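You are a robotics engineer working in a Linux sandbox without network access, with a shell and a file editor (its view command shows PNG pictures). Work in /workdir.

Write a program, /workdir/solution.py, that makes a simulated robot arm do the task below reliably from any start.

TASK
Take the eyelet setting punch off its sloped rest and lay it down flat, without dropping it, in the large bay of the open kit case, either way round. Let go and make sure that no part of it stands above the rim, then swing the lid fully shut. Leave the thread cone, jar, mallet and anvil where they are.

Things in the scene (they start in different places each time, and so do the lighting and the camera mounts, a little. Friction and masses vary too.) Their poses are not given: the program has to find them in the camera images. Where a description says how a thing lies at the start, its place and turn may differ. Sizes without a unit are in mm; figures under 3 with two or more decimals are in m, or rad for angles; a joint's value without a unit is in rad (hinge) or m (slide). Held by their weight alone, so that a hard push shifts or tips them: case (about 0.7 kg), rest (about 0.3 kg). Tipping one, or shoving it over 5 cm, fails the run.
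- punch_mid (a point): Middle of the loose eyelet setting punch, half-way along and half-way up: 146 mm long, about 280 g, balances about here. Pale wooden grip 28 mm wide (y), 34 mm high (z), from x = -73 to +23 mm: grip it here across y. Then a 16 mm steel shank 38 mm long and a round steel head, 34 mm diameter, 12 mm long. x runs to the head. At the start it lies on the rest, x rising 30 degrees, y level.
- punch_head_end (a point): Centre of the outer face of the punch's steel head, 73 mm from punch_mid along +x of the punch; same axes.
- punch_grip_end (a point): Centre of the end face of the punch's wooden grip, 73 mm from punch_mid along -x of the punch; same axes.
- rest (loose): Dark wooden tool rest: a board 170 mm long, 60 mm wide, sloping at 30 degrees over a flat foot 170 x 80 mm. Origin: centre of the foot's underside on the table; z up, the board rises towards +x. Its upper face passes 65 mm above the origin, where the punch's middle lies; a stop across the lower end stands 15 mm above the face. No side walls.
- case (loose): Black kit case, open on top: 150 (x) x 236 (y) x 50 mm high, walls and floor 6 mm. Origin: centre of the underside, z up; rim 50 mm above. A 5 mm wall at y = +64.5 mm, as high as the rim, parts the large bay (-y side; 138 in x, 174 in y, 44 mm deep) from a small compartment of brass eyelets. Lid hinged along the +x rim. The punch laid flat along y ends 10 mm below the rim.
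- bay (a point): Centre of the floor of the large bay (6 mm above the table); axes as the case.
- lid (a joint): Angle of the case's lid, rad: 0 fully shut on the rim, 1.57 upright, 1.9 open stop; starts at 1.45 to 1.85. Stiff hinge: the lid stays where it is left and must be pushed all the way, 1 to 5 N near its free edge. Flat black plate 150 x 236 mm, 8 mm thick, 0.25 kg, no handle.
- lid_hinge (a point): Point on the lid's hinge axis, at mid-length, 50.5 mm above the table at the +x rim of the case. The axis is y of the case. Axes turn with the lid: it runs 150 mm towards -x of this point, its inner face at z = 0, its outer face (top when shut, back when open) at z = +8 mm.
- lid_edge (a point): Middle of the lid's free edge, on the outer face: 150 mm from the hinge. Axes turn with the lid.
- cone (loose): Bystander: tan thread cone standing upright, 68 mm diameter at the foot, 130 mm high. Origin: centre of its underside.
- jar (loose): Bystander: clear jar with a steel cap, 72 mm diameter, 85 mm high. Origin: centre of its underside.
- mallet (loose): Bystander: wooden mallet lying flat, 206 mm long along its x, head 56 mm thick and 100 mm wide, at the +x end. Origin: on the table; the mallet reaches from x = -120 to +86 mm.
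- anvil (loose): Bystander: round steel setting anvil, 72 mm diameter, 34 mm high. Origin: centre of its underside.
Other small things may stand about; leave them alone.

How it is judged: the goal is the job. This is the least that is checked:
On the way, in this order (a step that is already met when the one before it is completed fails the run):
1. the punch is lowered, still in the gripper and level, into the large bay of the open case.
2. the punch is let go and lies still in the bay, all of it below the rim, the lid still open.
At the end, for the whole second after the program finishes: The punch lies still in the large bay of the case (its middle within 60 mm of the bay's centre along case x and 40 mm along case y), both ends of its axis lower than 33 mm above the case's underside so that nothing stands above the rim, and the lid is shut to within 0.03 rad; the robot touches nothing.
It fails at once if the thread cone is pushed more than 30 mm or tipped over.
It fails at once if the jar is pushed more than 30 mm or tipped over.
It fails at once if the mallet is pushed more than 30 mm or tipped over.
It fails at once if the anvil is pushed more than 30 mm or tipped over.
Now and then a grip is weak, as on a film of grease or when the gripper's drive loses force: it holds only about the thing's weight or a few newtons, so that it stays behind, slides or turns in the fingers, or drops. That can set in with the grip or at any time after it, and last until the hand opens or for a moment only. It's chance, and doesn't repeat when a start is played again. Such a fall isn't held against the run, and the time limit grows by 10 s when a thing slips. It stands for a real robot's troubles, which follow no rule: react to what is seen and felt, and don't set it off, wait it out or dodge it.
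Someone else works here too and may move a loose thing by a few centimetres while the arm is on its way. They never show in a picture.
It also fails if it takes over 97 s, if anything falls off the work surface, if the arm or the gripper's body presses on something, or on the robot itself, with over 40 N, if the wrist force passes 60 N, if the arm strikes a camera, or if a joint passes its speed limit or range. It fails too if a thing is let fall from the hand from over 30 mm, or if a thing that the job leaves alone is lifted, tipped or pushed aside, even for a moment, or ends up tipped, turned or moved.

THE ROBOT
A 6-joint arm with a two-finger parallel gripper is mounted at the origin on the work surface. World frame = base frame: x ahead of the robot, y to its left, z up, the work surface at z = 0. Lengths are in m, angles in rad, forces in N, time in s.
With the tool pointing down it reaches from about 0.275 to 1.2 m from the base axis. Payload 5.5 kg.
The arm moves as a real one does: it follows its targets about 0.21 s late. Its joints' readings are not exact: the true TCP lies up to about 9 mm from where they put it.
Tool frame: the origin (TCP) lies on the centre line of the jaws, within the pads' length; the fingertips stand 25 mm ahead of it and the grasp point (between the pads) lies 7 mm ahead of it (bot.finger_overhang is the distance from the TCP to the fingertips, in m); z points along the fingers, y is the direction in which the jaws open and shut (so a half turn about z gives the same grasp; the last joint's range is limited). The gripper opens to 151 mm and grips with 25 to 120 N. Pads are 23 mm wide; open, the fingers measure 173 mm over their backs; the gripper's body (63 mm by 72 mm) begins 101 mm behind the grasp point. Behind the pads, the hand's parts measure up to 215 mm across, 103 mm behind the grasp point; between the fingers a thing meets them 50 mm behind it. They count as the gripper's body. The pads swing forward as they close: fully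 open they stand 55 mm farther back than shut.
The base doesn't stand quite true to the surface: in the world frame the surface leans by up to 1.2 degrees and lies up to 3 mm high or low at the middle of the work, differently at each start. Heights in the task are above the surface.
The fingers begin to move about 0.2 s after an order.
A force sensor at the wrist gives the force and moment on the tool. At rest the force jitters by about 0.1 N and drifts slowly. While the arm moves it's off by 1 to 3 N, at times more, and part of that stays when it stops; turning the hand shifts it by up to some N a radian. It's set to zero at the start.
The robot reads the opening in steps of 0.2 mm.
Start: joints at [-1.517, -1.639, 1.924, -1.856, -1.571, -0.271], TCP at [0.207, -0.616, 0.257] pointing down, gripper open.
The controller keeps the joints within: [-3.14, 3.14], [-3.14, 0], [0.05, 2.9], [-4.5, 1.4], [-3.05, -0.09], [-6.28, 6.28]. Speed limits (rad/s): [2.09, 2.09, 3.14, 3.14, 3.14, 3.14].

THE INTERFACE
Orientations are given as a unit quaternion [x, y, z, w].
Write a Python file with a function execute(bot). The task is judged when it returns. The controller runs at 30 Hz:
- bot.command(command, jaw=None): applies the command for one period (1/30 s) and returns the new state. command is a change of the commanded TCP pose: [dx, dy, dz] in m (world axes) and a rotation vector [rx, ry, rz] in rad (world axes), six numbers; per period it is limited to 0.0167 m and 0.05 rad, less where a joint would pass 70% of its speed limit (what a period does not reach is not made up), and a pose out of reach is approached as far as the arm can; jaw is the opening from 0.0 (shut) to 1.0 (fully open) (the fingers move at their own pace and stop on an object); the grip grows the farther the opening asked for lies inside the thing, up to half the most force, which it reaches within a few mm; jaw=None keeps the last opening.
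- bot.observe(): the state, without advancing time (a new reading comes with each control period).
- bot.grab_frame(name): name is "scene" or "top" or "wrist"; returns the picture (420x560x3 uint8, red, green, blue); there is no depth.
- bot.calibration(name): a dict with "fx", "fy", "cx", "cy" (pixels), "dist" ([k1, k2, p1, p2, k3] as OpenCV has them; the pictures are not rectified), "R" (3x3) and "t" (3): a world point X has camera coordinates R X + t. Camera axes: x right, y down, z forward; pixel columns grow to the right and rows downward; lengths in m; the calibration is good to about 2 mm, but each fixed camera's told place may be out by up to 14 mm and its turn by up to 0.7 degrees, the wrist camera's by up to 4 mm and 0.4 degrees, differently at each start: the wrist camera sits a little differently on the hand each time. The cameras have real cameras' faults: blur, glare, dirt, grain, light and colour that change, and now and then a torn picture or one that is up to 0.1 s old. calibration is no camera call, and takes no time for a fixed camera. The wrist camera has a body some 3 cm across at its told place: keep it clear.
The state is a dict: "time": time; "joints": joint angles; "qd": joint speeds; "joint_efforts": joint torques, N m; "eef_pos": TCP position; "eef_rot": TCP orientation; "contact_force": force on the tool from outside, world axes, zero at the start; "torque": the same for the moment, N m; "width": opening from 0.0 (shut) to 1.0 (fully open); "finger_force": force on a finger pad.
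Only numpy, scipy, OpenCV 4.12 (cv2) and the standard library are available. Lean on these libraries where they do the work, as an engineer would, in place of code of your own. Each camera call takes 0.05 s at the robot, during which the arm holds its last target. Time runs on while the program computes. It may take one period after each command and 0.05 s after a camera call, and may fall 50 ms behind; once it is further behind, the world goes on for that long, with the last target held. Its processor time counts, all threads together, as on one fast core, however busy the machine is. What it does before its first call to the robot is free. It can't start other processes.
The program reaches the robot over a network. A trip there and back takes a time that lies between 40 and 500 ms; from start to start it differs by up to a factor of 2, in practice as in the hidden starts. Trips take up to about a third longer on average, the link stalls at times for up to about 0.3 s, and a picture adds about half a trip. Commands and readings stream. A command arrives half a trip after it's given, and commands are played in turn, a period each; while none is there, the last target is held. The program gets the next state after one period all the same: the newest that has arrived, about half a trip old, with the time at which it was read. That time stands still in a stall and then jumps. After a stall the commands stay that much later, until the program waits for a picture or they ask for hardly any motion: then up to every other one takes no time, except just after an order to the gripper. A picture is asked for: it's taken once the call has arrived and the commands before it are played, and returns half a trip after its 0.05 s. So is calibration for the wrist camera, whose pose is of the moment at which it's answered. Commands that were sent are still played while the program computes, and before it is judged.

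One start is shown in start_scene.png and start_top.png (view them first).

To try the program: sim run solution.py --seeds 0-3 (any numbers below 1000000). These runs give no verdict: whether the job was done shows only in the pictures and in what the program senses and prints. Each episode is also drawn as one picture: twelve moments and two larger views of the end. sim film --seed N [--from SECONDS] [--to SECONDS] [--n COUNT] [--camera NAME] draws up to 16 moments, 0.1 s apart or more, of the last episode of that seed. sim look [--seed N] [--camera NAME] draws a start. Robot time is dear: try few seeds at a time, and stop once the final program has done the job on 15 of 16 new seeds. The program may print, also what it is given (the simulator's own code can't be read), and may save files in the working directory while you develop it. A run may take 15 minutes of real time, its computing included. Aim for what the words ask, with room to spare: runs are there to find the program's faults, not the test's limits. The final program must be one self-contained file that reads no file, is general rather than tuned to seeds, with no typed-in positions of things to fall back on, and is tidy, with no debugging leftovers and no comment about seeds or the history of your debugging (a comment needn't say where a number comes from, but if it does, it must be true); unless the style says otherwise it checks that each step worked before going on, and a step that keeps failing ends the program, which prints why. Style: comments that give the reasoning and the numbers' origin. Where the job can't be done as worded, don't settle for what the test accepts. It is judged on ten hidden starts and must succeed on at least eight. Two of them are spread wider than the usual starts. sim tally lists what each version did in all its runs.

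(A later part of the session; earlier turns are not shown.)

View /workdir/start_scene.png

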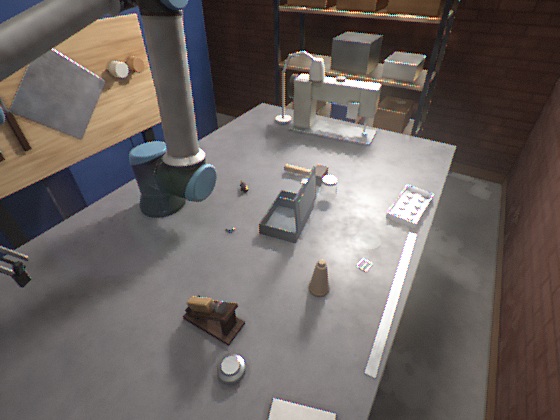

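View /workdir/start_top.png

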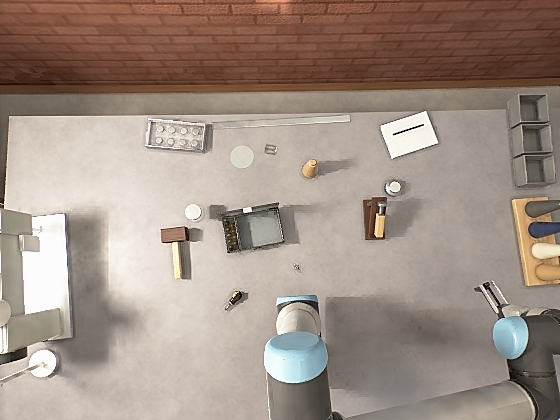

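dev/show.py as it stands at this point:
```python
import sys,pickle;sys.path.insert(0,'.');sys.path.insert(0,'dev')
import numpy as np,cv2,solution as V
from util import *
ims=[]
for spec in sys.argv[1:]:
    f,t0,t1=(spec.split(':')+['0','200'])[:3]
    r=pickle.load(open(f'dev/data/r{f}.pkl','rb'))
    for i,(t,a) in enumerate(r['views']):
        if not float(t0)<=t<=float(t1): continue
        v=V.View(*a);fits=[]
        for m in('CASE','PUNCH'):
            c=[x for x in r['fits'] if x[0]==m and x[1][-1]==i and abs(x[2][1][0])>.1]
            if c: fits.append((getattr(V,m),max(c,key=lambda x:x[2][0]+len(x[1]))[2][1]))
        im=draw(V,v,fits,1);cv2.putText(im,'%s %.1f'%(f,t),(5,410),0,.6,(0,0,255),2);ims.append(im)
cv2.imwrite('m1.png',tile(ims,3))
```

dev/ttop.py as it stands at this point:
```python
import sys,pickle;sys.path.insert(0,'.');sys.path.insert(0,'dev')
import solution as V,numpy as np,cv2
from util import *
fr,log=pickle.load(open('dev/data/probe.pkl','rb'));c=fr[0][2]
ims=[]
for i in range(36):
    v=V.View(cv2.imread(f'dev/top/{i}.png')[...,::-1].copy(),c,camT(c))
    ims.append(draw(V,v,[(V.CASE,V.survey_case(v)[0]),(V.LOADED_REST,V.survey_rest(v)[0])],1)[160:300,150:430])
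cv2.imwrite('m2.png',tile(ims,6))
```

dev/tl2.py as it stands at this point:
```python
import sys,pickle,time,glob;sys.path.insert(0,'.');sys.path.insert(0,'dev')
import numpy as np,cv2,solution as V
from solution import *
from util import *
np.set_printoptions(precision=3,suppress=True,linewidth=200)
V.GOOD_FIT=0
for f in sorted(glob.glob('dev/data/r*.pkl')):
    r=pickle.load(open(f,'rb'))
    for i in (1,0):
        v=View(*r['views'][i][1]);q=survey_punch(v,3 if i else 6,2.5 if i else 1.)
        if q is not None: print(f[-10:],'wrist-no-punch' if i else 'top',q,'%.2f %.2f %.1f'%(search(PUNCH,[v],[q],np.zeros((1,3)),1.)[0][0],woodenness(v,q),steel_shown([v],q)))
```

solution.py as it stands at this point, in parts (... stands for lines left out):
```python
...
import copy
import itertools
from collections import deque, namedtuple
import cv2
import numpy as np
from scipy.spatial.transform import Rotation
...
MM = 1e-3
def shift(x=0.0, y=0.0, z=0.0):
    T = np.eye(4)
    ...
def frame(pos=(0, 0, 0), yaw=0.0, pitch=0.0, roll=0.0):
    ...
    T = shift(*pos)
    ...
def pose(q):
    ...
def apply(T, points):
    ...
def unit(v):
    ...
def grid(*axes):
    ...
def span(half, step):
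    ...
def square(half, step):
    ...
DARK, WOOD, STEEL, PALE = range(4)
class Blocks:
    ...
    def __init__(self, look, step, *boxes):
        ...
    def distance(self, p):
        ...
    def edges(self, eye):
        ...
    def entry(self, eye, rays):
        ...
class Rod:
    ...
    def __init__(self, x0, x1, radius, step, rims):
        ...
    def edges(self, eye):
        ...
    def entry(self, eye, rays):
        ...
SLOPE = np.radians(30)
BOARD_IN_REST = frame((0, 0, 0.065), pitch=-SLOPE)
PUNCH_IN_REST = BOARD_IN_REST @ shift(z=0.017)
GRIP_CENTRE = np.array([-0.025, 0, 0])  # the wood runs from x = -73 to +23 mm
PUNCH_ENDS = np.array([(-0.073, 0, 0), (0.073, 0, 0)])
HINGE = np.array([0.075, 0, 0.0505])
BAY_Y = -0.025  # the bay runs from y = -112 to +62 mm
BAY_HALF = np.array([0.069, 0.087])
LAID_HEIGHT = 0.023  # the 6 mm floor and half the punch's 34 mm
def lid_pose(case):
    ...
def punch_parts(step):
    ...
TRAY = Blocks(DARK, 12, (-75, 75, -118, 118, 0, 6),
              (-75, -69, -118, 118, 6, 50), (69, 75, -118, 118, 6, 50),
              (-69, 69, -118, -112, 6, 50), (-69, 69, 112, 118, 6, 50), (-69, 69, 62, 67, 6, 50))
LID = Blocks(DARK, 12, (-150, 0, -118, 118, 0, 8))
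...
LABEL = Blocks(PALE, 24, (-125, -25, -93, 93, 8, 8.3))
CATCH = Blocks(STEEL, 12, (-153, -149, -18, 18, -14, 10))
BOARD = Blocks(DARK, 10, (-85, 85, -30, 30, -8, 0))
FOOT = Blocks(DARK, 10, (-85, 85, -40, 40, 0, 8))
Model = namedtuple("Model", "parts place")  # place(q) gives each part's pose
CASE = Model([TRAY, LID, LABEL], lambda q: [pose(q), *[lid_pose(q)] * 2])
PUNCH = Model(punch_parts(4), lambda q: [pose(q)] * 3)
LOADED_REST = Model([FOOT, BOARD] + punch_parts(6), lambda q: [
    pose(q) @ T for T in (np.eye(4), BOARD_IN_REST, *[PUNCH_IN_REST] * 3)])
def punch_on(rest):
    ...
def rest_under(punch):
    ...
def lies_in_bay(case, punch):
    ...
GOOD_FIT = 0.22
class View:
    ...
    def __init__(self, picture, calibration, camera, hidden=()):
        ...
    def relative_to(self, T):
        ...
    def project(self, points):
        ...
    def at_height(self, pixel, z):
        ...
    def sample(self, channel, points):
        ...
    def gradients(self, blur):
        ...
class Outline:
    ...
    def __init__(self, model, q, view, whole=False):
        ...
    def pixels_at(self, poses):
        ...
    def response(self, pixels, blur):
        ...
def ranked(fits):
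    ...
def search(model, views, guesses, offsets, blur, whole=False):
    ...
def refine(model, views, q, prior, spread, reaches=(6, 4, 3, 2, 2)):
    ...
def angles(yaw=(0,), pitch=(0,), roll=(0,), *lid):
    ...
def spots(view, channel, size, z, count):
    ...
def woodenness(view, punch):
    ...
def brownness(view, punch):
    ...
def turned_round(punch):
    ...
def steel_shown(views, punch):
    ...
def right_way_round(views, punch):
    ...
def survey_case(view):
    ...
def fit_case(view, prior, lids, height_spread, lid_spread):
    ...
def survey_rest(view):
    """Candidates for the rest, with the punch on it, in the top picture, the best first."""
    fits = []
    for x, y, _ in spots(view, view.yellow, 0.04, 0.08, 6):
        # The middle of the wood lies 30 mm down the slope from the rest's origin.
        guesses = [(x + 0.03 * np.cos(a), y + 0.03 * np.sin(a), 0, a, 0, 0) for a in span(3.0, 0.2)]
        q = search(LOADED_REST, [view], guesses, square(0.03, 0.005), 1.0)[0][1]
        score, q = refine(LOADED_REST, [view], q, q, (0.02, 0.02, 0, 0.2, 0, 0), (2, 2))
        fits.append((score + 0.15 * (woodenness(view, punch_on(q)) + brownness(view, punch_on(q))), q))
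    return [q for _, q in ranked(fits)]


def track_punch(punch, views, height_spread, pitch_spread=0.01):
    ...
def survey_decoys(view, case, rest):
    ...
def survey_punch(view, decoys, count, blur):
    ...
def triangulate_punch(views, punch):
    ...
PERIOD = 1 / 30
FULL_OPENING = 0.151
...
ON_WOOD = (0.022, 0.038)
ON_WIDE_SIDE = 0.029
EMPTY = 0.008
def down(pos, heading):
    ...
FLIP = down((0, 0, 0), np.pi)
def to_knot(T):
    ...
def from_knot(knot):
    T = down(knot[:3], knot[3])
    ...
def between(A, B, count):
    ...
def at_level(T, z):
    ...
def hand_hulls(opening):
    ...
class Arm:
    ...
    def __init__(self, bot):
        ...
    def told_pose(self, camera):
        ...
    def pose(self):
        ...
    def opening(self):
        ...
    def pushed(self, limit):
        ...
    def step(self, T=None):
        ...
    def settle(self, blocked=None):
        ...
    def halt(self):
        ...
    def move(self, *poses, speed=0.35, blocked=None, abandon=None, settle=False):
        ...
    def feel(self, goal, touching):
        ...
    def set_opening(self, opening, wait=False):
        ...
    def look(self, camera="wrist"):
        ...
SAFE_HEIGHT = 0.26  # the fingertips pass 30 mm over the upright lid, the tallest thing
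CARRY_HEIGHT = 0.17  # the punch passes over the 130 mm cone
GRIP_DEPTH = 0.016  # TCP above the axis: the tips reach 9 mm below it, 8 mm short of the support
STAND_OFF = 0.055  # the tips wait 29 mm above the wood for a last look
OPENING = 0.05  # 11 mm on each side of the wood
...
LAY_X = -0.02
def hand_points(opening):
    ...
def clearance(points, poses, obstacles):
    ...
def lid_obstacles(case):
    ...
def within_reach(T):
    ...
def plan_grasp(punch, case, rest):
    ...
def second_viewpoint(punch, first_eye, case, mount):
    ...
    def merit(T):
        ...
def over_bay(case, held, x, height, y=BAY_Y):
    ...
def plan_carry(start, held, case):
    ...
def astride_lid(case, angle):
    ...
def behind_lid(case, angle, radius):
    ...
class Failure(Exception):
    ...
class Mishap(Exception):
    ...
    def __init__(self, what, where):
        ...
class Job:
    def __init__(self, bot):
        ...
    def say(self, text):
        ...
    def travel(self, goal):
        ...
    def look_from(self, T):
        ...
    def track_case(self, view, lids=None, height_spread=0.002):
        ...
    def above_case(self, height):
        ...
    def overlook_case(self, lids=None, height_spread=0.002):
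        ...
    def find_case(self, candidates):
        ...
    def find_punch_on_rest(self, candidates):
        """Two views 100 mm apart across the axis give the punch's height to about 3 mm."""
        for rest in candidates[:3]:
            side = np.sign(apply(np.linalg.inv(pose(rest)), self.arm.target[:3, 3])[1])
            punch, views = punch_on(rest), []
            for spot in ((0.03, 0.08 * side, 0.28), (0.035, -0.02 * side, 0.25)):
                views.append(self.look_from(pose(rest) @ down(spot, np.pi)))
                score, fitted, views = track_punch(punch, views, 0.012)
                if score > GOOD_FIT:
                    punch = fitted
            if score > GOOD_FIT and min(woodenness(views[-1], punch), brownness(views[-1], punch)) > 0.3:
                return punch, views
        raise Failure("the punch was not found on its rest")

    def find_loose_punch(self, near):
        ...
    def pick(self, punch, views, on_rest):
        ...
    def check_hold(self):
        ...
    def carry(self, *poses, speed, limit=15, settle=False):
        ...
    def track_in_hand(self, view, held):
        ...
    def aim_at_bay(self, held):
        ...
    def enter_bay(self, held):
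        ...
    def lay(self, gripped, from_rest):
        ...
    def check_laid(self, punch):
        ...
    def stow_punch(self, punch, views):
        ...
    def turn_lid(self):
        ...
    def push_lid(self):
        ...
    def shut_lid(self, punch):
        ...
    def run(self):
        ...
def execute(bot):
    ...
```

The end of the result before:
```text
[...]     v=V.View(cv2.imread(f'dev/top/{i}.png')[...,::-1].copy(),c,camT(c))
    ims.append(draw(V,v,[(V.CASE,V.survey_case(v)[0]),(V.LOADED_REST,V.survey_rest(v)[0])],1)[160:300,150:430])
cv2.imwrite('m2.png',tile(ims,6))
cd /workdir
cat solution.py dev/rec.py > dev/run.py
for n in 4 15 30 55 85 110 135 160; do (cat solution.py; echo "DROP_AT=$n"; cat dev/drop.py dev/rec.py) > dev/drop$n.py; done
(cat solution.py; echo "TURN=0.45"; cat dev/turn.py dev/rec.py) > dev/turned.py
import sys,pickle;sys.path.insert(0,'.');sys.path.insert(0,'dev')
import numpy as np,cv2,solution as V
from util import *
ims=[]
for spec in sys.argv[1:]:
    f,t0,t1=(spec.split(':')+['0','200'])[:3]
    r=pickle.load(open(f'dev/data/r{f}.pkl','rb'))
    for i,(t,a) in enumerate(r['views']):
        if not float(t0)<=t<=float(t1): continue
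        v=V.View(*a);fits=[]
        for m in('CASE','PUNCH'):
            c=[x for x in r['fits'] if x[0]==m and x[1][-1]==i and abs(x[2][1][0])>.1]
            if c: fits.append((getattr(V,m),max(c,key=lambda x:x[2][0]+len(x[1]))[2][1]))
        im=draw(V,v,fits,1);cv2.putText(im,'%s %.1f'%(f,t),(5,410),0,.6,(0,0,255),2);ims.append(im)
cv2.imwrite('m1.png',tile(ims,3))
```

```bash
cd /workdir && sed -n 785,812p solution.py; echo ......; sed -n '/def stow_punch/,$p' solution.py; cat dev/util.py dev/rec.py
```

```bash
cd /workdir && cat > dev/d1.py <<'E'
import sys,pickle;sys.path.insert(0,'.');sys.path.insert(0,'dev')
import numpy as np,cv2,solution as V
from util import *
r=pickle.load(open('dev/data/r38545.pkl','rb'))
v=V.View(*r['views'][0][1])
im=v.picture[...,::-1].copy()
y=np.clip(v.yellow*255+60,0,255).astype(np.uint8);y=cv2.cvtColor(y,cv2.COLOR_GRAY2BGR)
b=np.clip(v.brown*800+60,0,255).astype(np.uint8);b=cv2.cvtColor(b,cv2.COLOR_GRAY2BGR)
for i,p in enumerate(V.spots(v,v.yellow,.04,.08,14)):
    u=tuple(v.project(p).astype(int));print(i,p.round(3),u)
    cv2.putText(y,str(i),u,0,.4,(0,0,255),1)
z=lambda a:cv2.resize(a[140:330,140:440],None,fx=2.5,fy=2.5,interpolation=cv2.INTER_CUBIC)
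cv2.imwrite('m1.png',np.vstack([np.hstack([z(im),z(y)]),np.hstack([z(b),cv2.resize(im,(750,475))])]))
E
OMP_NUM_THREADS=1 python3 dev/d1.py
```

View /workdir/m1.png

```text

def over_bay(case, held, x, height, y=BAY_Y):
    """Tool pose that puts the held punch level along case y, its middle at (x, y, height).

    The camera faces the bay's outer end wall, whose outline is the clearest. The tool makes up for
    a punch that has turned in the fingers by up to 0.7 rad; beyond that the links would meet the rim.
    """
    punch = frame((x, y, height), np.pi / 2, held[4] - np.clip(held[4], -0.7, 0.7))
    return pose(case) @ punch @ np.linalg.inv(frame(held[:3], 0, held[4])) @ FLIP


def plan_carry(start, held, case):
    """Poses from the start to just above the bay: straight, else round the lid, else over it."""
    # The hand stays 100 mm in front of the lid's edge, which leaves it 48 mm if the case has been moved.
    x = min(LAY_X - 0.005, HINGE[0] - 0.15 * np.cos(case[6]) - 0.1)
    # 20 mm towards the camera's side keeps the end wall in the picture if it has been moved 50 mm that way.
    y = BAY_Y - 0.02
    hover = over_bay(case, held, x, 0.1, y)
    up, arrival = at_level(start, max(start[2, 3], CARRY_HEIGHT)), at_level(hover, CARRY_HEIGHT)
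    side = np.clip(apply(np.linalg.inv(pose(case)), start[:3, 3])[1], -0.19, 0.19)
    corners = [shift(*pose(case)[:3, :3] @ [back, side - y, 0]) @ arrival for back in (-0.02, -0.06)]
    punch = np.vstack([apply(FLIP @ pose(held), part.points) for part in PUNCH.parts])
    load = np.vstack([hand_points(0.03), punch])[::3]
    for route in [[up, arrival]] + [[up, corner, arrival] for corner in corners if within_reach(corner)]:
        passed = [T for A, B in zip(route, route[1:]) for T in between(A, B, 12)]
        if clearance(load, passed, lid_obstacles(case)) > 0.025:
            return route + [hover]
    return [at_level(T, SAFE_HEIGHT + 0.02) for T in (up, arrival)] + [hover]
......
    def stow_punch(self, punch, views):
        """Get the punch from its rest into the bay, whatever slips on the way; returns where it lies."""
        for attempt in range(4):
            try:
                on_rest = attempt == 0
                held = self.pick(punch, views, on_rest)
                if held is not None:
                    return self.check_laid(self.lay(held, on_rest))
                if not lies_in_bay(self.case, punch):
                    raise Failure("there is no room for the fingers round the punch")
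                self.say("NOT AS ASKED: the punch fell flat into the bay, too near a wall to be laid again")
                return punch
            except Mishap as mishap:
                self.say(mishap)
                punch, views = self.find_loose_punch(mishap.where)
                # A punch that merely fell into the bay is picked up and laid properly.
                if self.lowered and lies_in_bay(self.case, punch):
                    return punch
        raise Failure("four tries did not get the punch into the bay")

    # -- shutting the lid
    # A push on an upright lid can slide the whole case instead: it has been seen to slide at 3 N, and
    # the hinge may need 5. So the lid is first pinched and turned, which needs no grip on the bench.
    # From about 1.2 rad on, a push presses the case down more than it drags it along.

    def turn_lid(self):
        """Pinch the lid's edge and turn it about its hinge until it leans well over the case."""
        arm = self.arm
        # At 46 mm open the lid may be 19 mm off either way, and the tips stay 25 mm above the cone.
        arm.set_opening(0.046)
        pinch = astride_lid(self.case, self.case[6])
        ready = pinch @ shift(z=-0.055)
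        self.travel(ready)
        if not arm.move(pinch, speed=0.07, blocked=arm.pushed(7), settle=True):
            arm.move(ready, speed=0.1)
            return
        free, strained = np.mean(arm.forces, axis=0)[2], arm.pushed(35)
        # Asking for 3 mm less than the lid's 8 grips with about 43 N; the hinge needs 25 over the pads' length.
        arm.set_opening(0.005, wait=True)
        # Leaning with the lid takes the wrist towards the base, which may limit the turn.
        end = next((a for a in (1.05, 1.1, 1.15) if within_reach(astride_lid(self.case, a) @ shift(z=-0.05))), 1.2)
        # An error in the hinge's place would jam the case on the bench. So the hand aims to carry 2 N of
        # the case's weight: it rises at up to 7.5 mm/s when it presses, and sinks at only 1 mm/s, because
        # the bench is stiff and the readings late. It waits 0.3 s for that to act, then turns at 0.3 rad/s.
        rise = 0.0
        for angle in np.r_[[self.case[6]] * 9, np.arange(self.case[6], end, -0.3 * PERIOD), [end] * 12]:
            rise += np.clip(0.04 * (arm.forces[-1][2] - free + 2), -0.033, 0.25) * MM
            arm.step(shift(z=rise) @ astride_lid(self.case, angle))
            if strained():
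                arm.halt()
                break
        arm.set_opening(0.036, wait=True)
        arm.move(arm.target @ shift(z=-0.05), speed=0.15)

    def push_lid(self):
        """Swing the lid down with the shut fingertips; returns whether the rim was felt."""
        arm = self.arm
        arm.set_opening(0)
        # Start 0.16 rad (21 mm) behind the lid and stop 0.1 rad (11 mm) short of the rim. The tips slide
        # towards the hinge as they push, so that their friction holds the case back and down.
        sweep = np.linspace(self.case[6] + 0.16, 0.1, 20)
        path = [behind_lid(self.case, a, np.interp(a, (0.5, 1.4), (0.112, 0.134))) for a in sweep]
        shut = behind_lid(self.case, 0, 0.112)
        self.travel(shift(z=0.05) @ path[0])
        if not arm.move(path[0], speed=0.1, blocked=arm.pushed(7)):
            return False
        # The hinge takes up to 7 N at this radius, friction adds to it and the sensor errs by 3 N.
        jammed, pressing = arm.pushed(20), arm.pushed(15)
        felt = (arm.move(*path[1:-4], speed=0.08, blocked=jammed)
                and arm.move(*path[-4:], speed=0.04, blocked=jammed, settle=True)
                and arm.feel(shift(z=-0.016) @ shut, pressing))
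        # The rim is felt up to about 5 mm above where it is seen; the shank lying on it would add 12.
        gap = arm.target[2, 3] - shut[2, 3]
        self.say(f"lid {'stopped' if felt else 'left'} {gap / MM:+.0f} mm from where the rim was seen")
        arm.move(shift(z=0.03) @ arm.target, speed=0.15, settle=True)
        return felt and gap < 0.009

    def shut_lid(self, punch):
        """Turn and push as needed, looking after each move. `punch` is where it was seen to lie."""
        middle = apply(np.linalg.inv(pose(self.case)) @ pose(punch), GRIP_CENTRE)
        for attempt in range(5):
            pushed = self.case[6] < 1.35
            felt = self.push_lid() if pushed else self.turn_lid()
            view = self.look_from(self.above_case(0.35))
            # An open case shows the outline of a shut one too, so a low lid is only considered
            # after a push, and if the wood is no longer in sight.
            wood = view.sample(view.yellow, apply(pose(self.case), middle + grid(span(0.04, 0.01), span(0.02, 0.005), [0])))
            hidden = pushed and np.percentile(wood, 75) < 0.08
            lids = np.arange(0, 1.0, 0.15) if hidden else np.arange(0.9, 1.95, 0.08)
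            if not (self.track_case(view, lids) or self.overlook_case(lids)):
                raise Failure("the case was not seen after moving the lid")
            self.say(f"lid seen at {self.case[6]:.2f} rad")
            # From above the lid's angle shows to only about 0.04 rad, so sight just backs up the feel.
            if felt and self.case[6] < 0.1:
                return
        raise Failure("the lid would not shut")

    def run(self):
        for attempt in range(3):
            top = self.arm.look("top")
            cases, rests = survey_case(top), survey_rest(top)
            if cases and rests:
                break
        self.arm.set_opening(OPENING)
        self.find_case(cases)
        punch, views = self.find_punch_on_rest(rests)
        self.decoys = survey_decoys(top, self.case, rest_under(punch))
        punch = self.stow_punch(punch, views)
        self.say("the punch lies flat in the bay")
        self.shut_lid(punch)
        self.say("the lid is shut")


def execute(bot):
    job = Job(bot)
    try:
        job.run()
    except Failure as failure:
        job.say(f"stopped: {failure}")
import numpy as np,cv2
def camT(c):
    T=np.eye(4);T[:3,:3]=np.array(c['R']).T;T[:3,3]=-T[:3,:3]@c['t'];return T
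def draw(V,view,fits,s=2,mask=False):
    im=cv2.resize(view.picture[...,::-1],None,fx=s,fy=s,interpolation=cv2.INTER_CUBIC)
    if mask:
        m=cv2.resize(view.free,None,fx=s,fy=s);im[...,0]=np.where(m,im[...,0],im[...,0]//2+100)
    for m,q in fits:
        o=V.Outline(m,q,view)
        for p,sg in zip(o.pixels,o.sign):
            cv2.circle(im,tuple(np.round(((p+.5)*s-.5)*8).astype(int).tolist()),8,(0,255,0) if sg else (0,0,255),-1,cv2.LINE_AA,3)
    return im
def tile(ims,n):
    ims=list(ims)
    while len(ims)%n: ims.append(0*ims[0])
    return np.vstack([np.hstack(ims[i:i+n]) for i in range(0,len(ims),n)])


import pickle, time as _t
_execute = execute
def execute(bot):
    np.set_printoptions(precision=3, suppress=True, linewidth=200)
    rec = dict(views=[], log=[], fits=[])
    vi = View.__init__
    def init(self, *a):
        self.idx = len(rec['views'])
        rec['views'].append((bot.observe()['time'], a)); vi(self, *a)
    View.__init__ = init
    global refine
    rf = refine
    def refine(model, views, *a, **k):
        r = rf(model, views, *a, **k)
        rec['fits'].append(([n for n in ('CASE','PUNCH','LOADED_REST') if globals()[n] is model][0], [v.idx for v in views], (r[0], r[1].copy())))
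        return r
    st = Arm.step
    def step(self, T=None):
        st(self, T); rec['log'].append((self.state, self.target, self.jaw))
    Arm.step = step
    try:
        _execute(bot)
    finally:
        name = '/workdir/dev/data/r%d.pkl' % (int(rec['views'][0][1][0].sum()) % 1000000)
        pickle.dump(rec, open(name, 'wb')); print('REC', name)
```

```text
0 [ 0.736 -0.005  0.08 ] (np.int64(306), np.int64(173))
1 [ 0.309 -0.879  0.08 ] (np.int64(530), np.int64(277))
2 [ 0.107 -0.864  0.08 ] (np.int64(532), np.int64(330))
3 [ 0.105 -0.691  0.08 ] (np.int64(487), np.int64(331))
4 [0.656 0.247 0.08 ] (np.int64(244), np.int64(193))
5 [ 0.203 -0.76   0.08 ] (np.int64(502), np.int64(305))
6 [0.456 0.541 0.08 ] (np.int64(170), np.int64(243))
7 [0.537 0.223 0.08 ] (np.int64(250), np.int64(222))
8 [ 0.198 -0.842  0.08 ] (np.int64(523), np.int64(306))
9 [0.262 0.265 0.08 ] (np.int64(238), np.int64(292))
10 [ 0.468 -0.251  0.08 ] (np.int64(369), np.int64(238))
11 [0.311 0.497 0.08 ] (np.int64(179), np.int64(280))
12 [ 0.569 -0.243  0.08 ] (np.int64(366), np.int64(212))
13 [0.291 0.034 0.08 ] (np.int64(298), np.int64(284))
```

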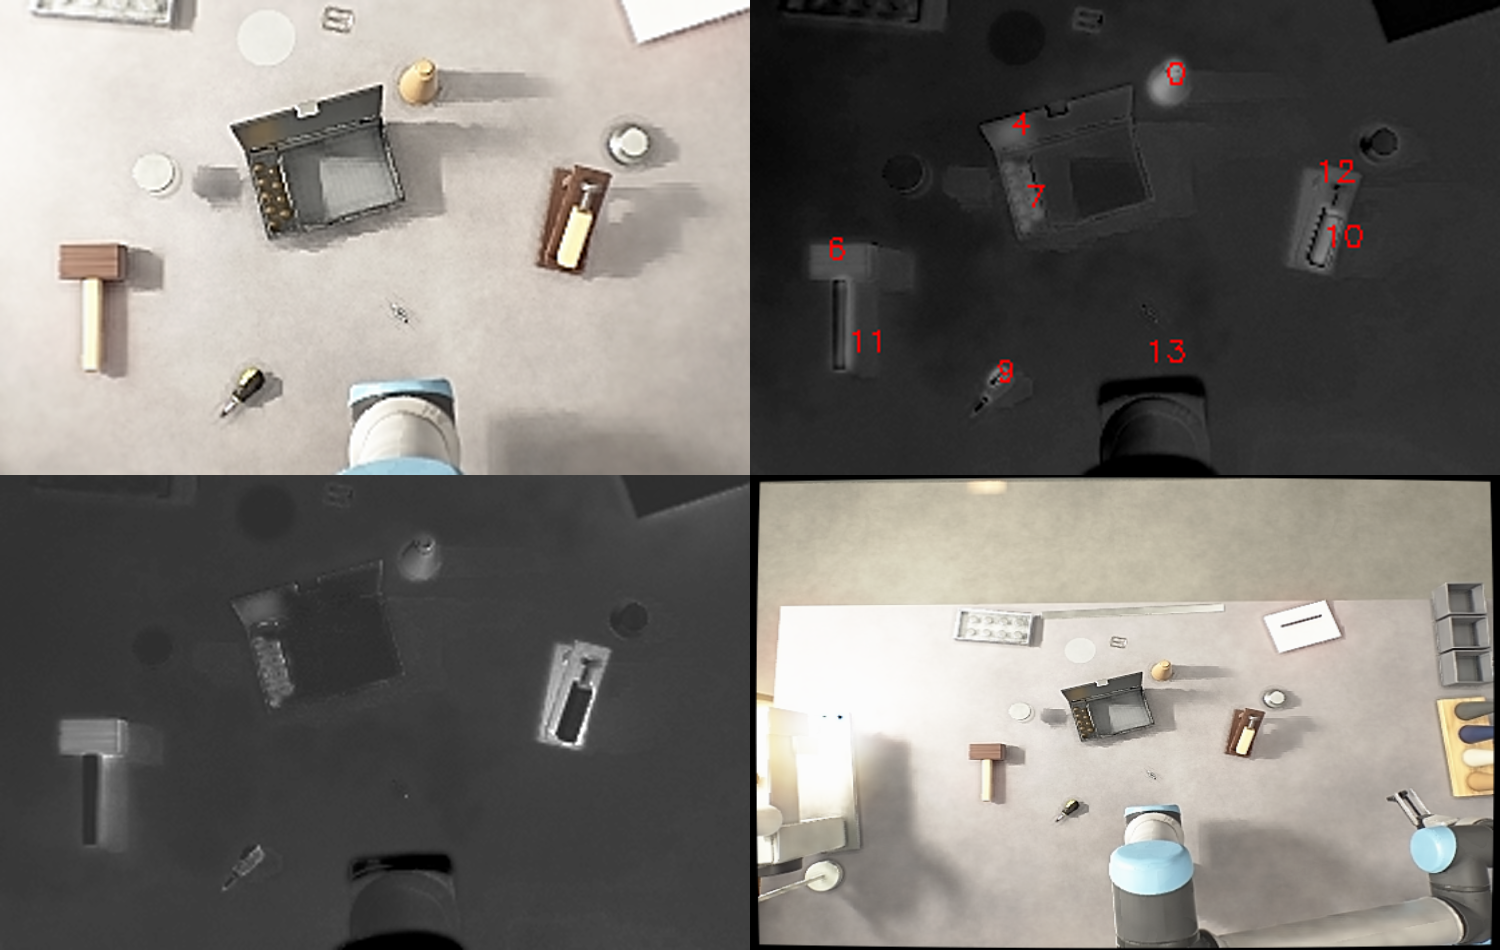

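```bash
cd /workdir && python3 - <<'E'
s=open('solution.py').read()
def rep(a,b):
    global s
    assert s.count(a)==1,(s.count(a),a); s=s.replace(a,b)
rep('''    fits = []
    for x, y, _ in spots(view, view.yellow, 0.04, 0.08, 6):
        # The middle of the wood lies 30 mm down the slope from the rest's origin.
        guesses = [(x + 0.03 * np.cos(a), y + 0.03 * np.sin(a), 0, a, 0, 0) for a in span(3.0, 0.2)]
        q = search(LOADED_REST, [view], guesses, square(0.03, 0.005), 1.0)[0][1]
''','''    fits = []
    # Strong light bleaches the grip and weak light blackens the rest, so both colours give starts.
    # The middle of the grip lies 30 mm down the slope from the rest's origin.
    starts = ([(p, 0.03, 0.03) for p in spots(view, view.yellow, 0.04, 0.08, 5)]
              + [(p, 0.0, 0.06) for p in spots(view, view.brown, 0.1, 0.05, 3)])
    for (x, y, _), ahead, reach in starts:
        guesses = [(x + ahead * np.cos(a), y + ahead * np.sin(a), 0, a, 0, 0) for a in span(3.0, 0.2)]
        q = search(LOADED_REST, [view], guesses, square(reach, 0.005), 1.0)[0][1]
''')
open('solution.py','w').write(s)
E
cat > dev/d2.py <<'E'
import sys,pickle,glob,time;sys.path.insert(0,'.');sys.path.insert(0,'dev')
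import numpy as np,cv2,solution as V
from util import *
fr,log=pickle.load(open('dev/data/probe.pkl','rb'));c=fr[0][2]
views=[(f'top{i}',(cv2.imread(f'dev/top/{i}.png')[...,::-1].copy(),c,camT(c))) for i in range(36)]
views+=[(f[9:],pickle.load(open(f,'rb'))['views'][0][1]) for f in sorted(glob.glob('dev/data/r*.pkl'))]
rk=V.ranked
for n,a in views:
    v=V.View(*a);last=[]
    def ranked(f):
        r=rk(f);last[:]=r;return r
    V.ranked=ranked
    t=time.process_time();q=V.survey_rest(v)[0];t=time.process_time()-t
    rs=list(last)
    same=[s for s,p in rs if np.linalg.norm(p[:2]-q[:2])<.02 and np.cos(p[3]-q[3])>.9]
    oth=[s for s,p in rs if s not in same]
    V.survey_case(v);cs=[round(s,2) for s,_ in last]
    print(n,'%.2fs'%t,q[[0,1,3]].round(2),np.round(same,2),'other %.2f'%max(oth),'wood %.2f brown %.2f'%(V.woodenness(v,V.punch_on(q)),V.brownness(v,V.punch_on(q))),cs)
E
OMP_NUM_THREADS=1 python3 dev/d2.py; python3 dev/show.py 38545
```

View /workdir/m1.png

```text
top0 1.39s [0.55 0.19 0.05] [0.61 0.61] other 0.40 wood 1.00 brown 0.36 [np.float64(0.58), np.float64(0.57), np.float64(0.24)]
top1 1.02s [ 0.55 -0.13  0.35] [0.87 0.87] other 0.37 wood 1.00 brown 1.00 [np.float64(0.44), np.float64(0.38), np.float64(0.22)]
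top2 1.42s [ 0.62  0.23 -0.43] [0.78 0.78] other 0.42 wood 1.00 brown 1.00 [np.float64(0.43), np.float64(0.35), np.float64(0.21)]
top3 1.47s [ 0.54 -0.17 -0.37] [0.91 0.9 ] other 0.42 wood 1.00 brown 1.00 [np.float64(0.45), np.float64(0.45), np.float64(0.27)]
top4 1.46s [ 0.6   0.21 -0.19] [0.8  0.79] other 0.43 wood 1.00 brown 1.00 [np.float64(0.49), np.float64(0.46), np.float64(0.24)]
top5 0.96s [ 0.46 -0.21 -0.24] [0.85 0.85] other 0.32 wood 1.00 brown 1.00 [np.float64(0.39), np.float64(0.35), np.float64(0.26)]
top6 1.31s [ 0.56  0.34 -0.15] [0.67 0.67] other 0.41 wood 0.75 brown 1.00 [np.float64(0.45), np.float64(0.45), np.float64(0.17)]
top7 1.32s [ 0.54 -0.27  0.04] [0.84 0.83] other 0.45 wood 0.96 brown 1.00 [np.float64(0.47), np.float64(0.46), np.float64(0.27)]
top8 1.33s [0.54 0.24 0.26] [0.89 0.89] other 0.43 wood 1.00 brown 1.00 [np.float64(0.48), np.float64(0.47), np.float64(0.27)]
top9 1.04s [ 0.58 -0.31 -0.06] [0.72 0.72] other 0.41 wood 1.00 brown 1.00 [np.float64(0.32), np.float64(0.29), np.float64(0.21)]
top10 1.33s [0.58 0.22 0.21] [0.87 0.87] other 0.50 wood 1.00 brown 1.00 [np.float64(0.53), np.float64(0.53), np.float64(0.24)]
top11 0.80s [ 0.48  0.13 -0.28] [0.68 0.68] other 0.23 wood 1.00 brown 0.64 [np.float64(0.43), np.float64(0.41), np.float64(0.29)]
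top12 1.31s [ 0.55 -0.31 -0.05] [0.77] other 0.33 wood 0.98 brown 1.00 [np.float64(0.45), np.float64(0.43), np.float64(0.25)]
top13 1.31s [ 0.56 -0.3  -0.36] [0.8 0.8] other 0.31 wood 0.93 brown 1.00 [np.float64(0.37), np.float64(0.32), np.float64(0.21)]
top14 1.29s [ 0.48 -0.17 -0.02] [0.81 0.81] other 0.32 wood 1.00 brown 1.00 [np.float64(0.29), np.float64(0.29), np.float64(0.21)]
top15 1.51s [ 0.45  0.14 -0.4 ] [0.81 0.81] other 0.45 wood 1.00 brown 1.00 [np.float64(0.46), np.float64(0.38), np.float64(0.25)]
top16 1.71s [ 0.59 -0.13  0.63] [0.8  0.79] other 0.32 wood 0.95 brown 1.00 [np.float64(0.39), np.float64(0.39), np.float64(0.17)]
top17 1.52s [0.53 0.24 0.14] [0.82 0.78] other 0.39 wood 0.97 brown 1.00 [np.float64(0.52), np.float64(0.51), np.float64(0.27)]
top18 1.30s [ 0.6  -0.23  0.18] [0.78 0.78] other 0.32 wood 1.00 brown 1.00 [np.float64(0.43), np.float64(0.41), np.float64(0.2)]
top19 1.33s [ 0.55 -0.16  0.2 ] [0.85 0.84] other 0.32 wood 1.00 brown 1.00 [np.float64(0.47), np.float64(0.42), np.float64(0.27)]
top20 1.33s [ 0.51 -0.15  0.72] [0.83 0.81] other 0.38 wood 1.00 brown 1.00 [np.float64(0.5), np.float64(0.47), np.float64(0.23)]
top21 1.42s [ 0.56  0.22 -0.61] [0.81 0.81] other 0.35 wood 1.00 brown 1.00 [np.float64(0.52), np.float64(0.3), np.float64(0.19)]
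top22 1.21s [ 0.59 -0.18  0.37] [0.77 0.77] other 0.41 wood 1.00 brown 1.00 [np.float64(0.38), np.float64(0.34), np.float64(0.19)]
top23 1.25s [ 0.46  0.12 -0.35] [0.82 0.82] other 0.38 wood 1.00 brown 1.00 [np.float64(0.48), np.float64(0.45), np.float64(0.25)]
top24 1.29s [ 0.41 -0.29 -0.27] [0.87 0.87] other 0.42 wood 1.00 brown 1.00 [np.float64(0.53), np.float64(0.48), np.float64(0.29)]
top25 1.42s [ 0.54  0.07 -0.35] [0.78 0.78] other 0.29 wood 1.00 brown 1.00 [np.float64(0.36), np.float64(0.36), np.float64(0.25)]
top26 1.71s [ 0.59  0.28 -0.01] [0.92 0.92] other 0.33 wood 1.00 brown 1.00 [np.float64(0.47), np.float64(0.37), np.float64(0.26)]
top27 1.67s [ 0.61 -0.3  -0.63] [0.85 0.85] other 0.40 wood 0.92 brown 1.00 [np.float64(0.49), np.float64(0.39), np.float64(0.21)]
top28 1.58s [0.56 0.2  0.66] [0.82 0.82] other 0.38 wood 1.00 brown 1.00 [np.float64(0.5), np.float64(0.49), np.float64(0.23)]
top29 1.24s [ 0.47  0.28 -0.15] [0.78 0.78] other 0.45 wood 1.00 brown 1.00 [np.float64(0.57), np.float64(0.3), np.float64(0.28)]
top30 1.56s [ 0.51  0.15 -0.66] [0.83 0.82] other 0.34 wood 1.00 brown 1.00 [np.float64(0.47), np.float64(0.47), np.float64(0.28)]
top31 1.44s [ 0.58 -0.22 -0.05] [0.83 0.83] other 0.44 wood 1.00 brown 1.00 [np.float64(0.51), np.float64(0.41), np.float64(0.24)]
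top32 1.29s [ 0.51 -0.22  0.59] [0.8 0.8] other 0.37 wood 0.94 brown 1.00 [np.float64(0.46), np.float64(0.42), np.float64(0.18)]
top33 1.61s [ 0.51 -0.17  0.26] [0.82 0.81] other 0.48 wood 1.00 brown 1.00 [np.float64(0.47), np.float64(0.46), np.float64(0.23)]
top34 1.69s [0.44 0.17 0.36] [0.75 0.73] other 0.34 wood 1.00 brown 1.00 [np.float64(0.48), np.float64(0.45), np.float64(0.23)]
top35 1.30s [ 0.47 -0.31 -0.18] [0.83 0.82] other 0.33 wood 1.00 brown 1.00 [np.float64(0.42), np.float64(0.37), np.float64(0.23)]
r126786.pkl 1.38s [0.5  0.24 0.15] [0.83 0.82] other 0.38 wood 0.96 brown 1.00 [np.float64(0.53), np.float64(0.53), np.float64(0.27)]
r143492.pkl 1.52s [ 0.6  -0.19 -0.08] [0.85 0.85] other 0.43 wood 1.00 brown 1.00 [np.float64(0.47), np.float64(0.46), np.float64(0.2)]
r186330.pkl 1.37s [ 0.46  0.15 -0.43] [0.82 0.81] other 0.45 wood 1.00 brown 1.00 [np.float64(0.45), np.float64(0.41), np.float64(0.25)]
r223677.pkl 1.61s [ 0.5  -0.15  0.27] [0.81 0.81] other 0.48 wood 1.00 brown 1.00 [np.float64(0.47), np.float64(0.46), np.float64(0.24)]
r238458.pkl 1.04s [ 0.4  -0.28 -0.27] [0.87 0.87] other 0.39 wood 1.00 brown 1.00 [np.float64(0.56), np.float64(0.49), np.float64(0.2)]
r286932.pkl 1.02s [ 0.53 -0.28 -0.05] [0.8  0.79] other 0.33 wood 1.00 brown 1.00 [np.float64(0.46), np.float64(0.46), np.float64(0.21)]
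r287121.pkl 1.08s [0.55 0.19 0.05] [0.61 0.61] other 0.40 wood 1.00 brown 0.37 [np.float64(0.58), np.float64(0.58), np.float64(0.24)]
r288016.pkl 1.59s [0.55 0.19 0.05] [0.61 0.6 ] other 0.40 wood 1.00 brown 0.37 [np.float64(0.58), np.float64(0.57), np.float64(0.24)]
r294104.pkl 1.58s [ 0.53 -0.28 -0.05] [0.79] other 0.36 wood 1.00 brown 1.00 [np.float64(0.46), np.float64(0.46), np.float64(0.2)]
r307019.pkl 1.24s [ 0.61 -0.29 -0.06] [0.73 0.73] other 0.37 wood 1.00 brown 1.00 [np.float64(0.33), np.float64(0.31), np.float64(0.22)]
r324671.pkl 1.52s [ 0.5  -0.22 -0.17] [0.84 0.83] other 0.38 wood 1.00 brown 1.00 [np.float64(0.52), np.float64(0.51), np.float64(0.25)]
r38545.pkl 1.32s [ 0.51 -0.26 -0.23] [0.79] other 0.34 wood 1.00 brown 1.00 [np.float64(0.41), np.float64(0.41), np.float64(0.24)]
r420974.pkl 1.55s [0.59 0.25 0.18] [0.89 0.89] other 0.48 wood 1.00 brown 1.00 [np.float64(0.5), np.float64(0.49), np.float64(0.25)]
r438574.pkl 1.55s [ 0.48 -0.3  -0.19] [0.84 0.83] other 0.34 wood 1.00 brown 1.00 [np.float64(0.41), np.float64(0.39), np.float64(0.24)]
r535068.pkl 1.53s [ 0.49 -0.14 -0.02] [0.79 0.79] other 0.35 wood 1.00 brown 1.00 [np.float64(0.34), np.float64(0.33), np.float64(0.22)]
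r540147.pkl 1.52s [0.44 0.27 0.17] [0.73 0.73] other 0.40 wood 1.00 brown 1.00 [np.float64(0.42), np.float64(0.38), np.float64(0.18)]
r574378.pkl 1.61s [ 0.51 -0.17  0.59] [0.81 0.81] other 0.36 wood 0.97 brown 1.00 [np.float64(0.48), np.float64(0.44), np.float64(0.21)]
r587311.pkl 1.52s [ 0.59 -0.11  0.63] [0.79] other 0.47 wood 1.00 brown 1.00 [np.float64(0.4), np.float64(0.3), np.float64(0.15)]
r646081.pkl 0.97s [ 0.61 -0.29 -0.06] [0.72 0.72] other 0.33 wood 1.00 brown 1.00 [np.float64(0.33), np.float64(0.3), np.float64(0.21)]
r716704.pkl 1.18s [0.41 0.29 0.85] [0.82 0.82] other 0.36 wood 1.00 brown 1.00 [np.float64(0.46), np.float64(0.45), np.float64(0.21)]
r810956.pkl 1.72s [ 0.48  0.16 -0.67] [0.83 0.83] other 0.33 wood 1.00 brown 1.00 [np.float64(0.49), np.float64(0.49), np.float64(0.28)]
r846843.pkl 1.67s [ 0.58 -0.22  0.16] [0.78 0.78] other 0.36 wood 1.00 brown 1.00 [np.float64(0.41), np.float64(0.3), np.float64(0.21)]
r847175.pkl 0.89s [ 0.44  0.15 -0.27] [0.48] other 0.39 wood 0.20 brown 0.65 [np.float64(0.43), np.float64(0.4), np.float64(0.23)]
r928144.pkl 1.54s [ 0.57 -0.15  0.19] [0.85 0.84] other 0.31 wood 1.00 brown 1.00 [np.float64(0.47), np.float64(0.4), np.float64(0.27)]
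r96369.pkl 1.66s [0.46 0.19 0.35] [0.76 0.75] other 0.41 wood 1.00 brown 1.00 [np.float64(0.49), np.float64(0.46), np.float64(0.23)]
r965321.pkl 1.71s [ 0.49  0.11 -0.24] [0.79 0.78] other 0.34 wood 1.00 brown 1.00 [np.float64(0.5), np.float64(0.41), np.float64(0.23)]
```

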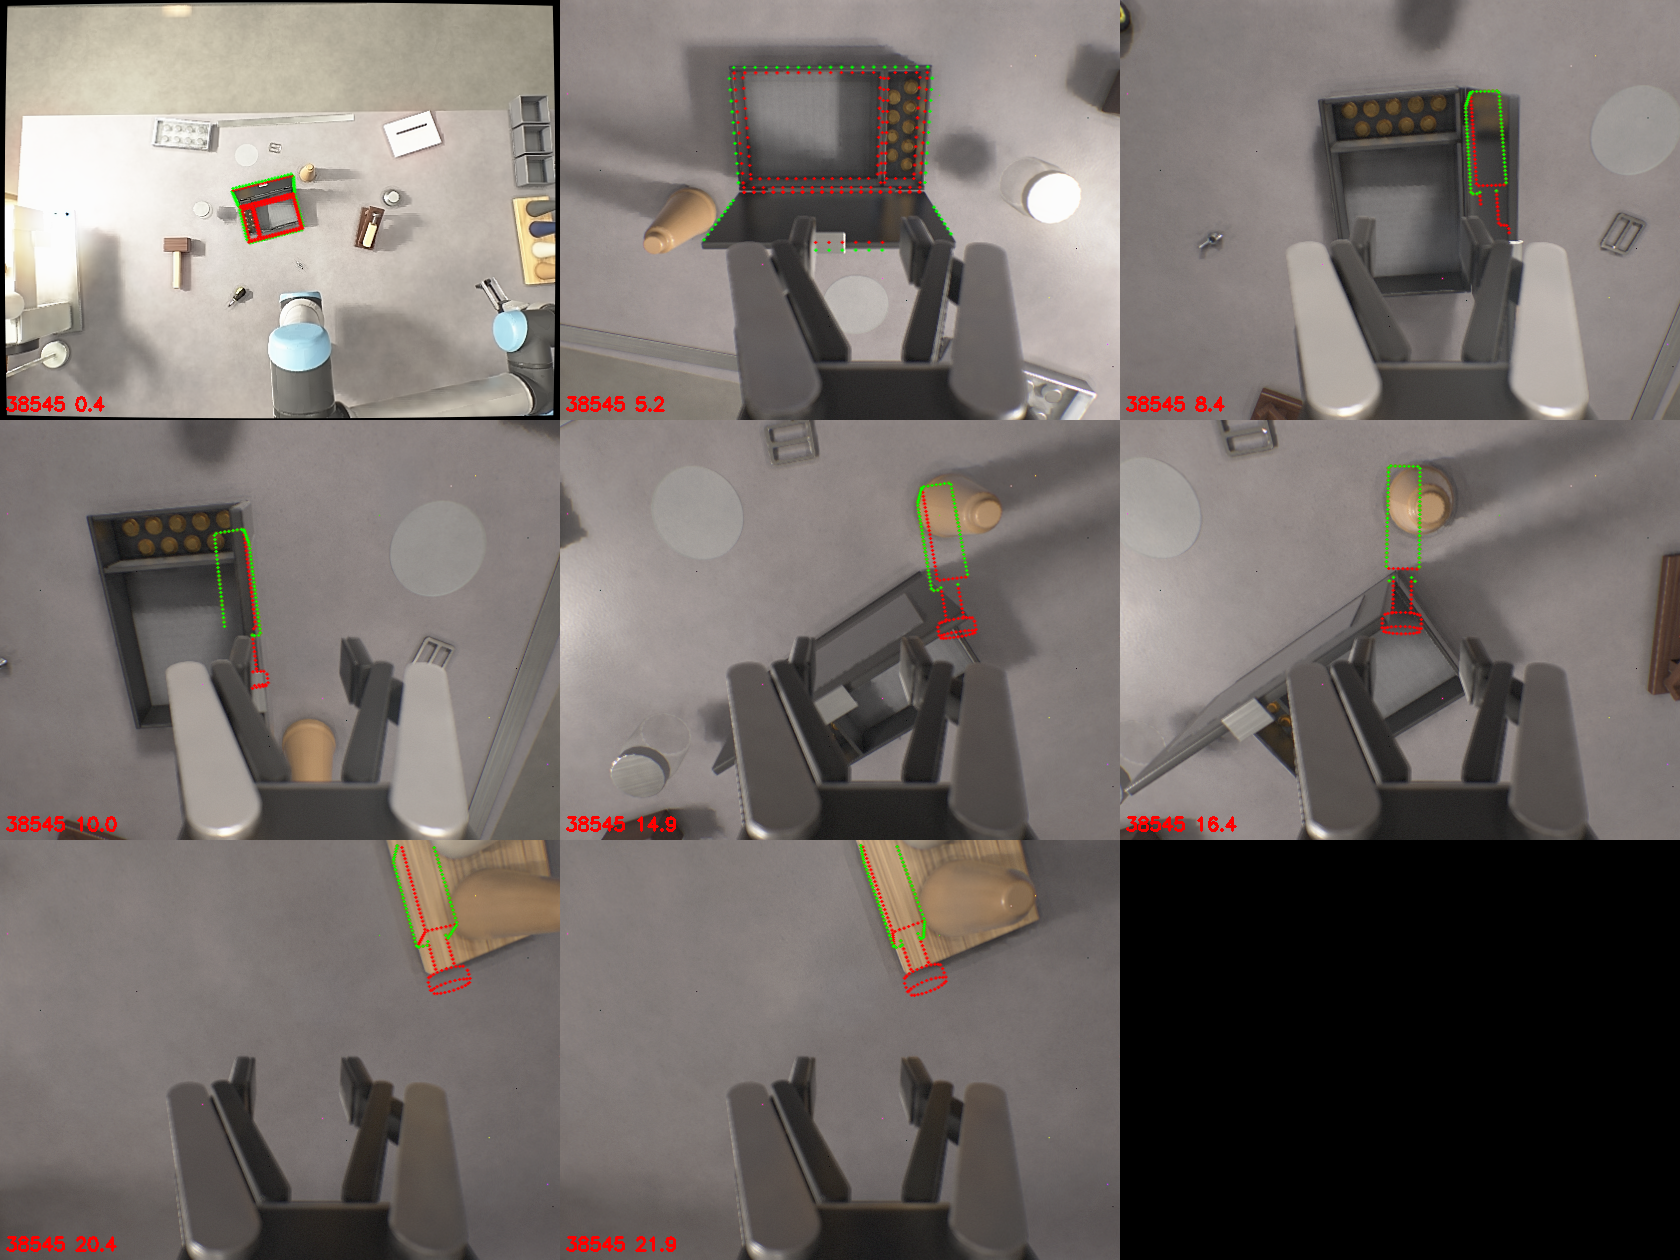

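```bash
cd /workdir && python3 - <<'E'
s=open('solution.py').read()
def rep(a,b):
    global s
    assert s.count(a)==1,(s.count(a),a); s=s.replace(a,b)
rep('''    """Candidates for the rest, with the punch on it, in the top picture, the best first."""''',
'''    """(score, q) of candidates for the rest, with the punch on it, in the top picture, the best first."""''')
rep('''brownness(view, punch_on(q))), q))
    return [q for _, q in ranked(fits)]''','''brownness(view, punch_on(q))), q))
    return ranked(fits)''')
rep('''        for rest in candidates[:3]:''','''        for _, rest in candidates[:4]:''')
rep('''        for attempt in range(3):
            top = self.arm.look("top")
            cases, rests = survey_case(top), survey_rest(top)
            if cases and rests:
                break
        self.arm.set_opening(OPENING)
        self.find_case(cases)
''','''        # The rest normally scores 0.6 to 0.9 and other things up to 0.5. A poor picture is taken again.
        for attempt in range(2):
            top = self.arm.look("top")
            rests = survey_rest(top)
            if rests and rests[0][0] > 0.55:
                break
        self.arm.set_opening(OPENING)
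        self.find_case(survey_case(top))
''')
open('solution.py','w').write(s)
E
sim look --seed 40 --camera top; ls -t pics | head -3; sim tally | tail -20
```

```text
picture: /workdir/pics/look_39.png
look_39.png
film_34_103.png
film_34_102.png
versions 1-10: 15 runs
version 11, dev/drop85.py: 1 runs, on seeds 16; peak wrist force 17 N, highest fall 96 mm, largest shift of a thing to be left alone 0 mm
version 12, dev/drop135.py: 1 runs, on seeds 17; peak wrist force 7 N, highest fall 46 mm, largest shift of a thing to be left alone 1 mm
version 13, dev/drop4.py: 1 runs, on seeds 18; peak wrist force 44 N, highest fall 0 mm, largest shift of a thing to be left alone 1 mm
version 14, dev/drop85.py: 1 runs, on seeds 16; peak wrist force 48 N, highest fall 85 mm, largest shift of a thing to be left alone 0 mm
version 15, dev/drop160.py: 1 runs, on seeds 19; peak wrist force 31 N, highest fall 12 mm, largest shift of a thing to be left alone 1 mm
version 16, dev/run.py: 2 runs, on seeds 18,24; peak wrist force 34 N, highest fall 0 mm, largest shift of a thing to be left alone 1 mm
version 17, dev/run.py: 4 runs, on seeds 18,30-32; peak wrist force 26 N, highest fall 1 mm, largest shift of a thing to be left alone 3 mm
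version 18, dev/turned.py: 1 runs, on seeds 33; peak wrist force 24 N, highest fall 2 mm, largest shift of a thing to be left alone 0 mm
version 19, dev/drop15.py: 1 runs, on seeds 34; peak wrist force 27 N, highest fall 8 mm, largest shift of a thing to be left alone 5 mm
version 20, dev/drop135.py: 1 runs, on seeds 35; peak wrist force 25 N, highest fall 41 mm, largest shift of a thing to be left alone 1 mm
version 21, dev/drop55.py: 1 runs, on seeds 36; peak wrist force 32 N, highest fall 84 mm, largest shift of a thing to be left alone 75 mm
version 22, dev/run.py: 4 runs, on seeds 100-103; peak wrist force 28 N, highest fall 0 mm, largest shift of a thing to be left alone 1 mm
The program as it stands hasn't run.
```

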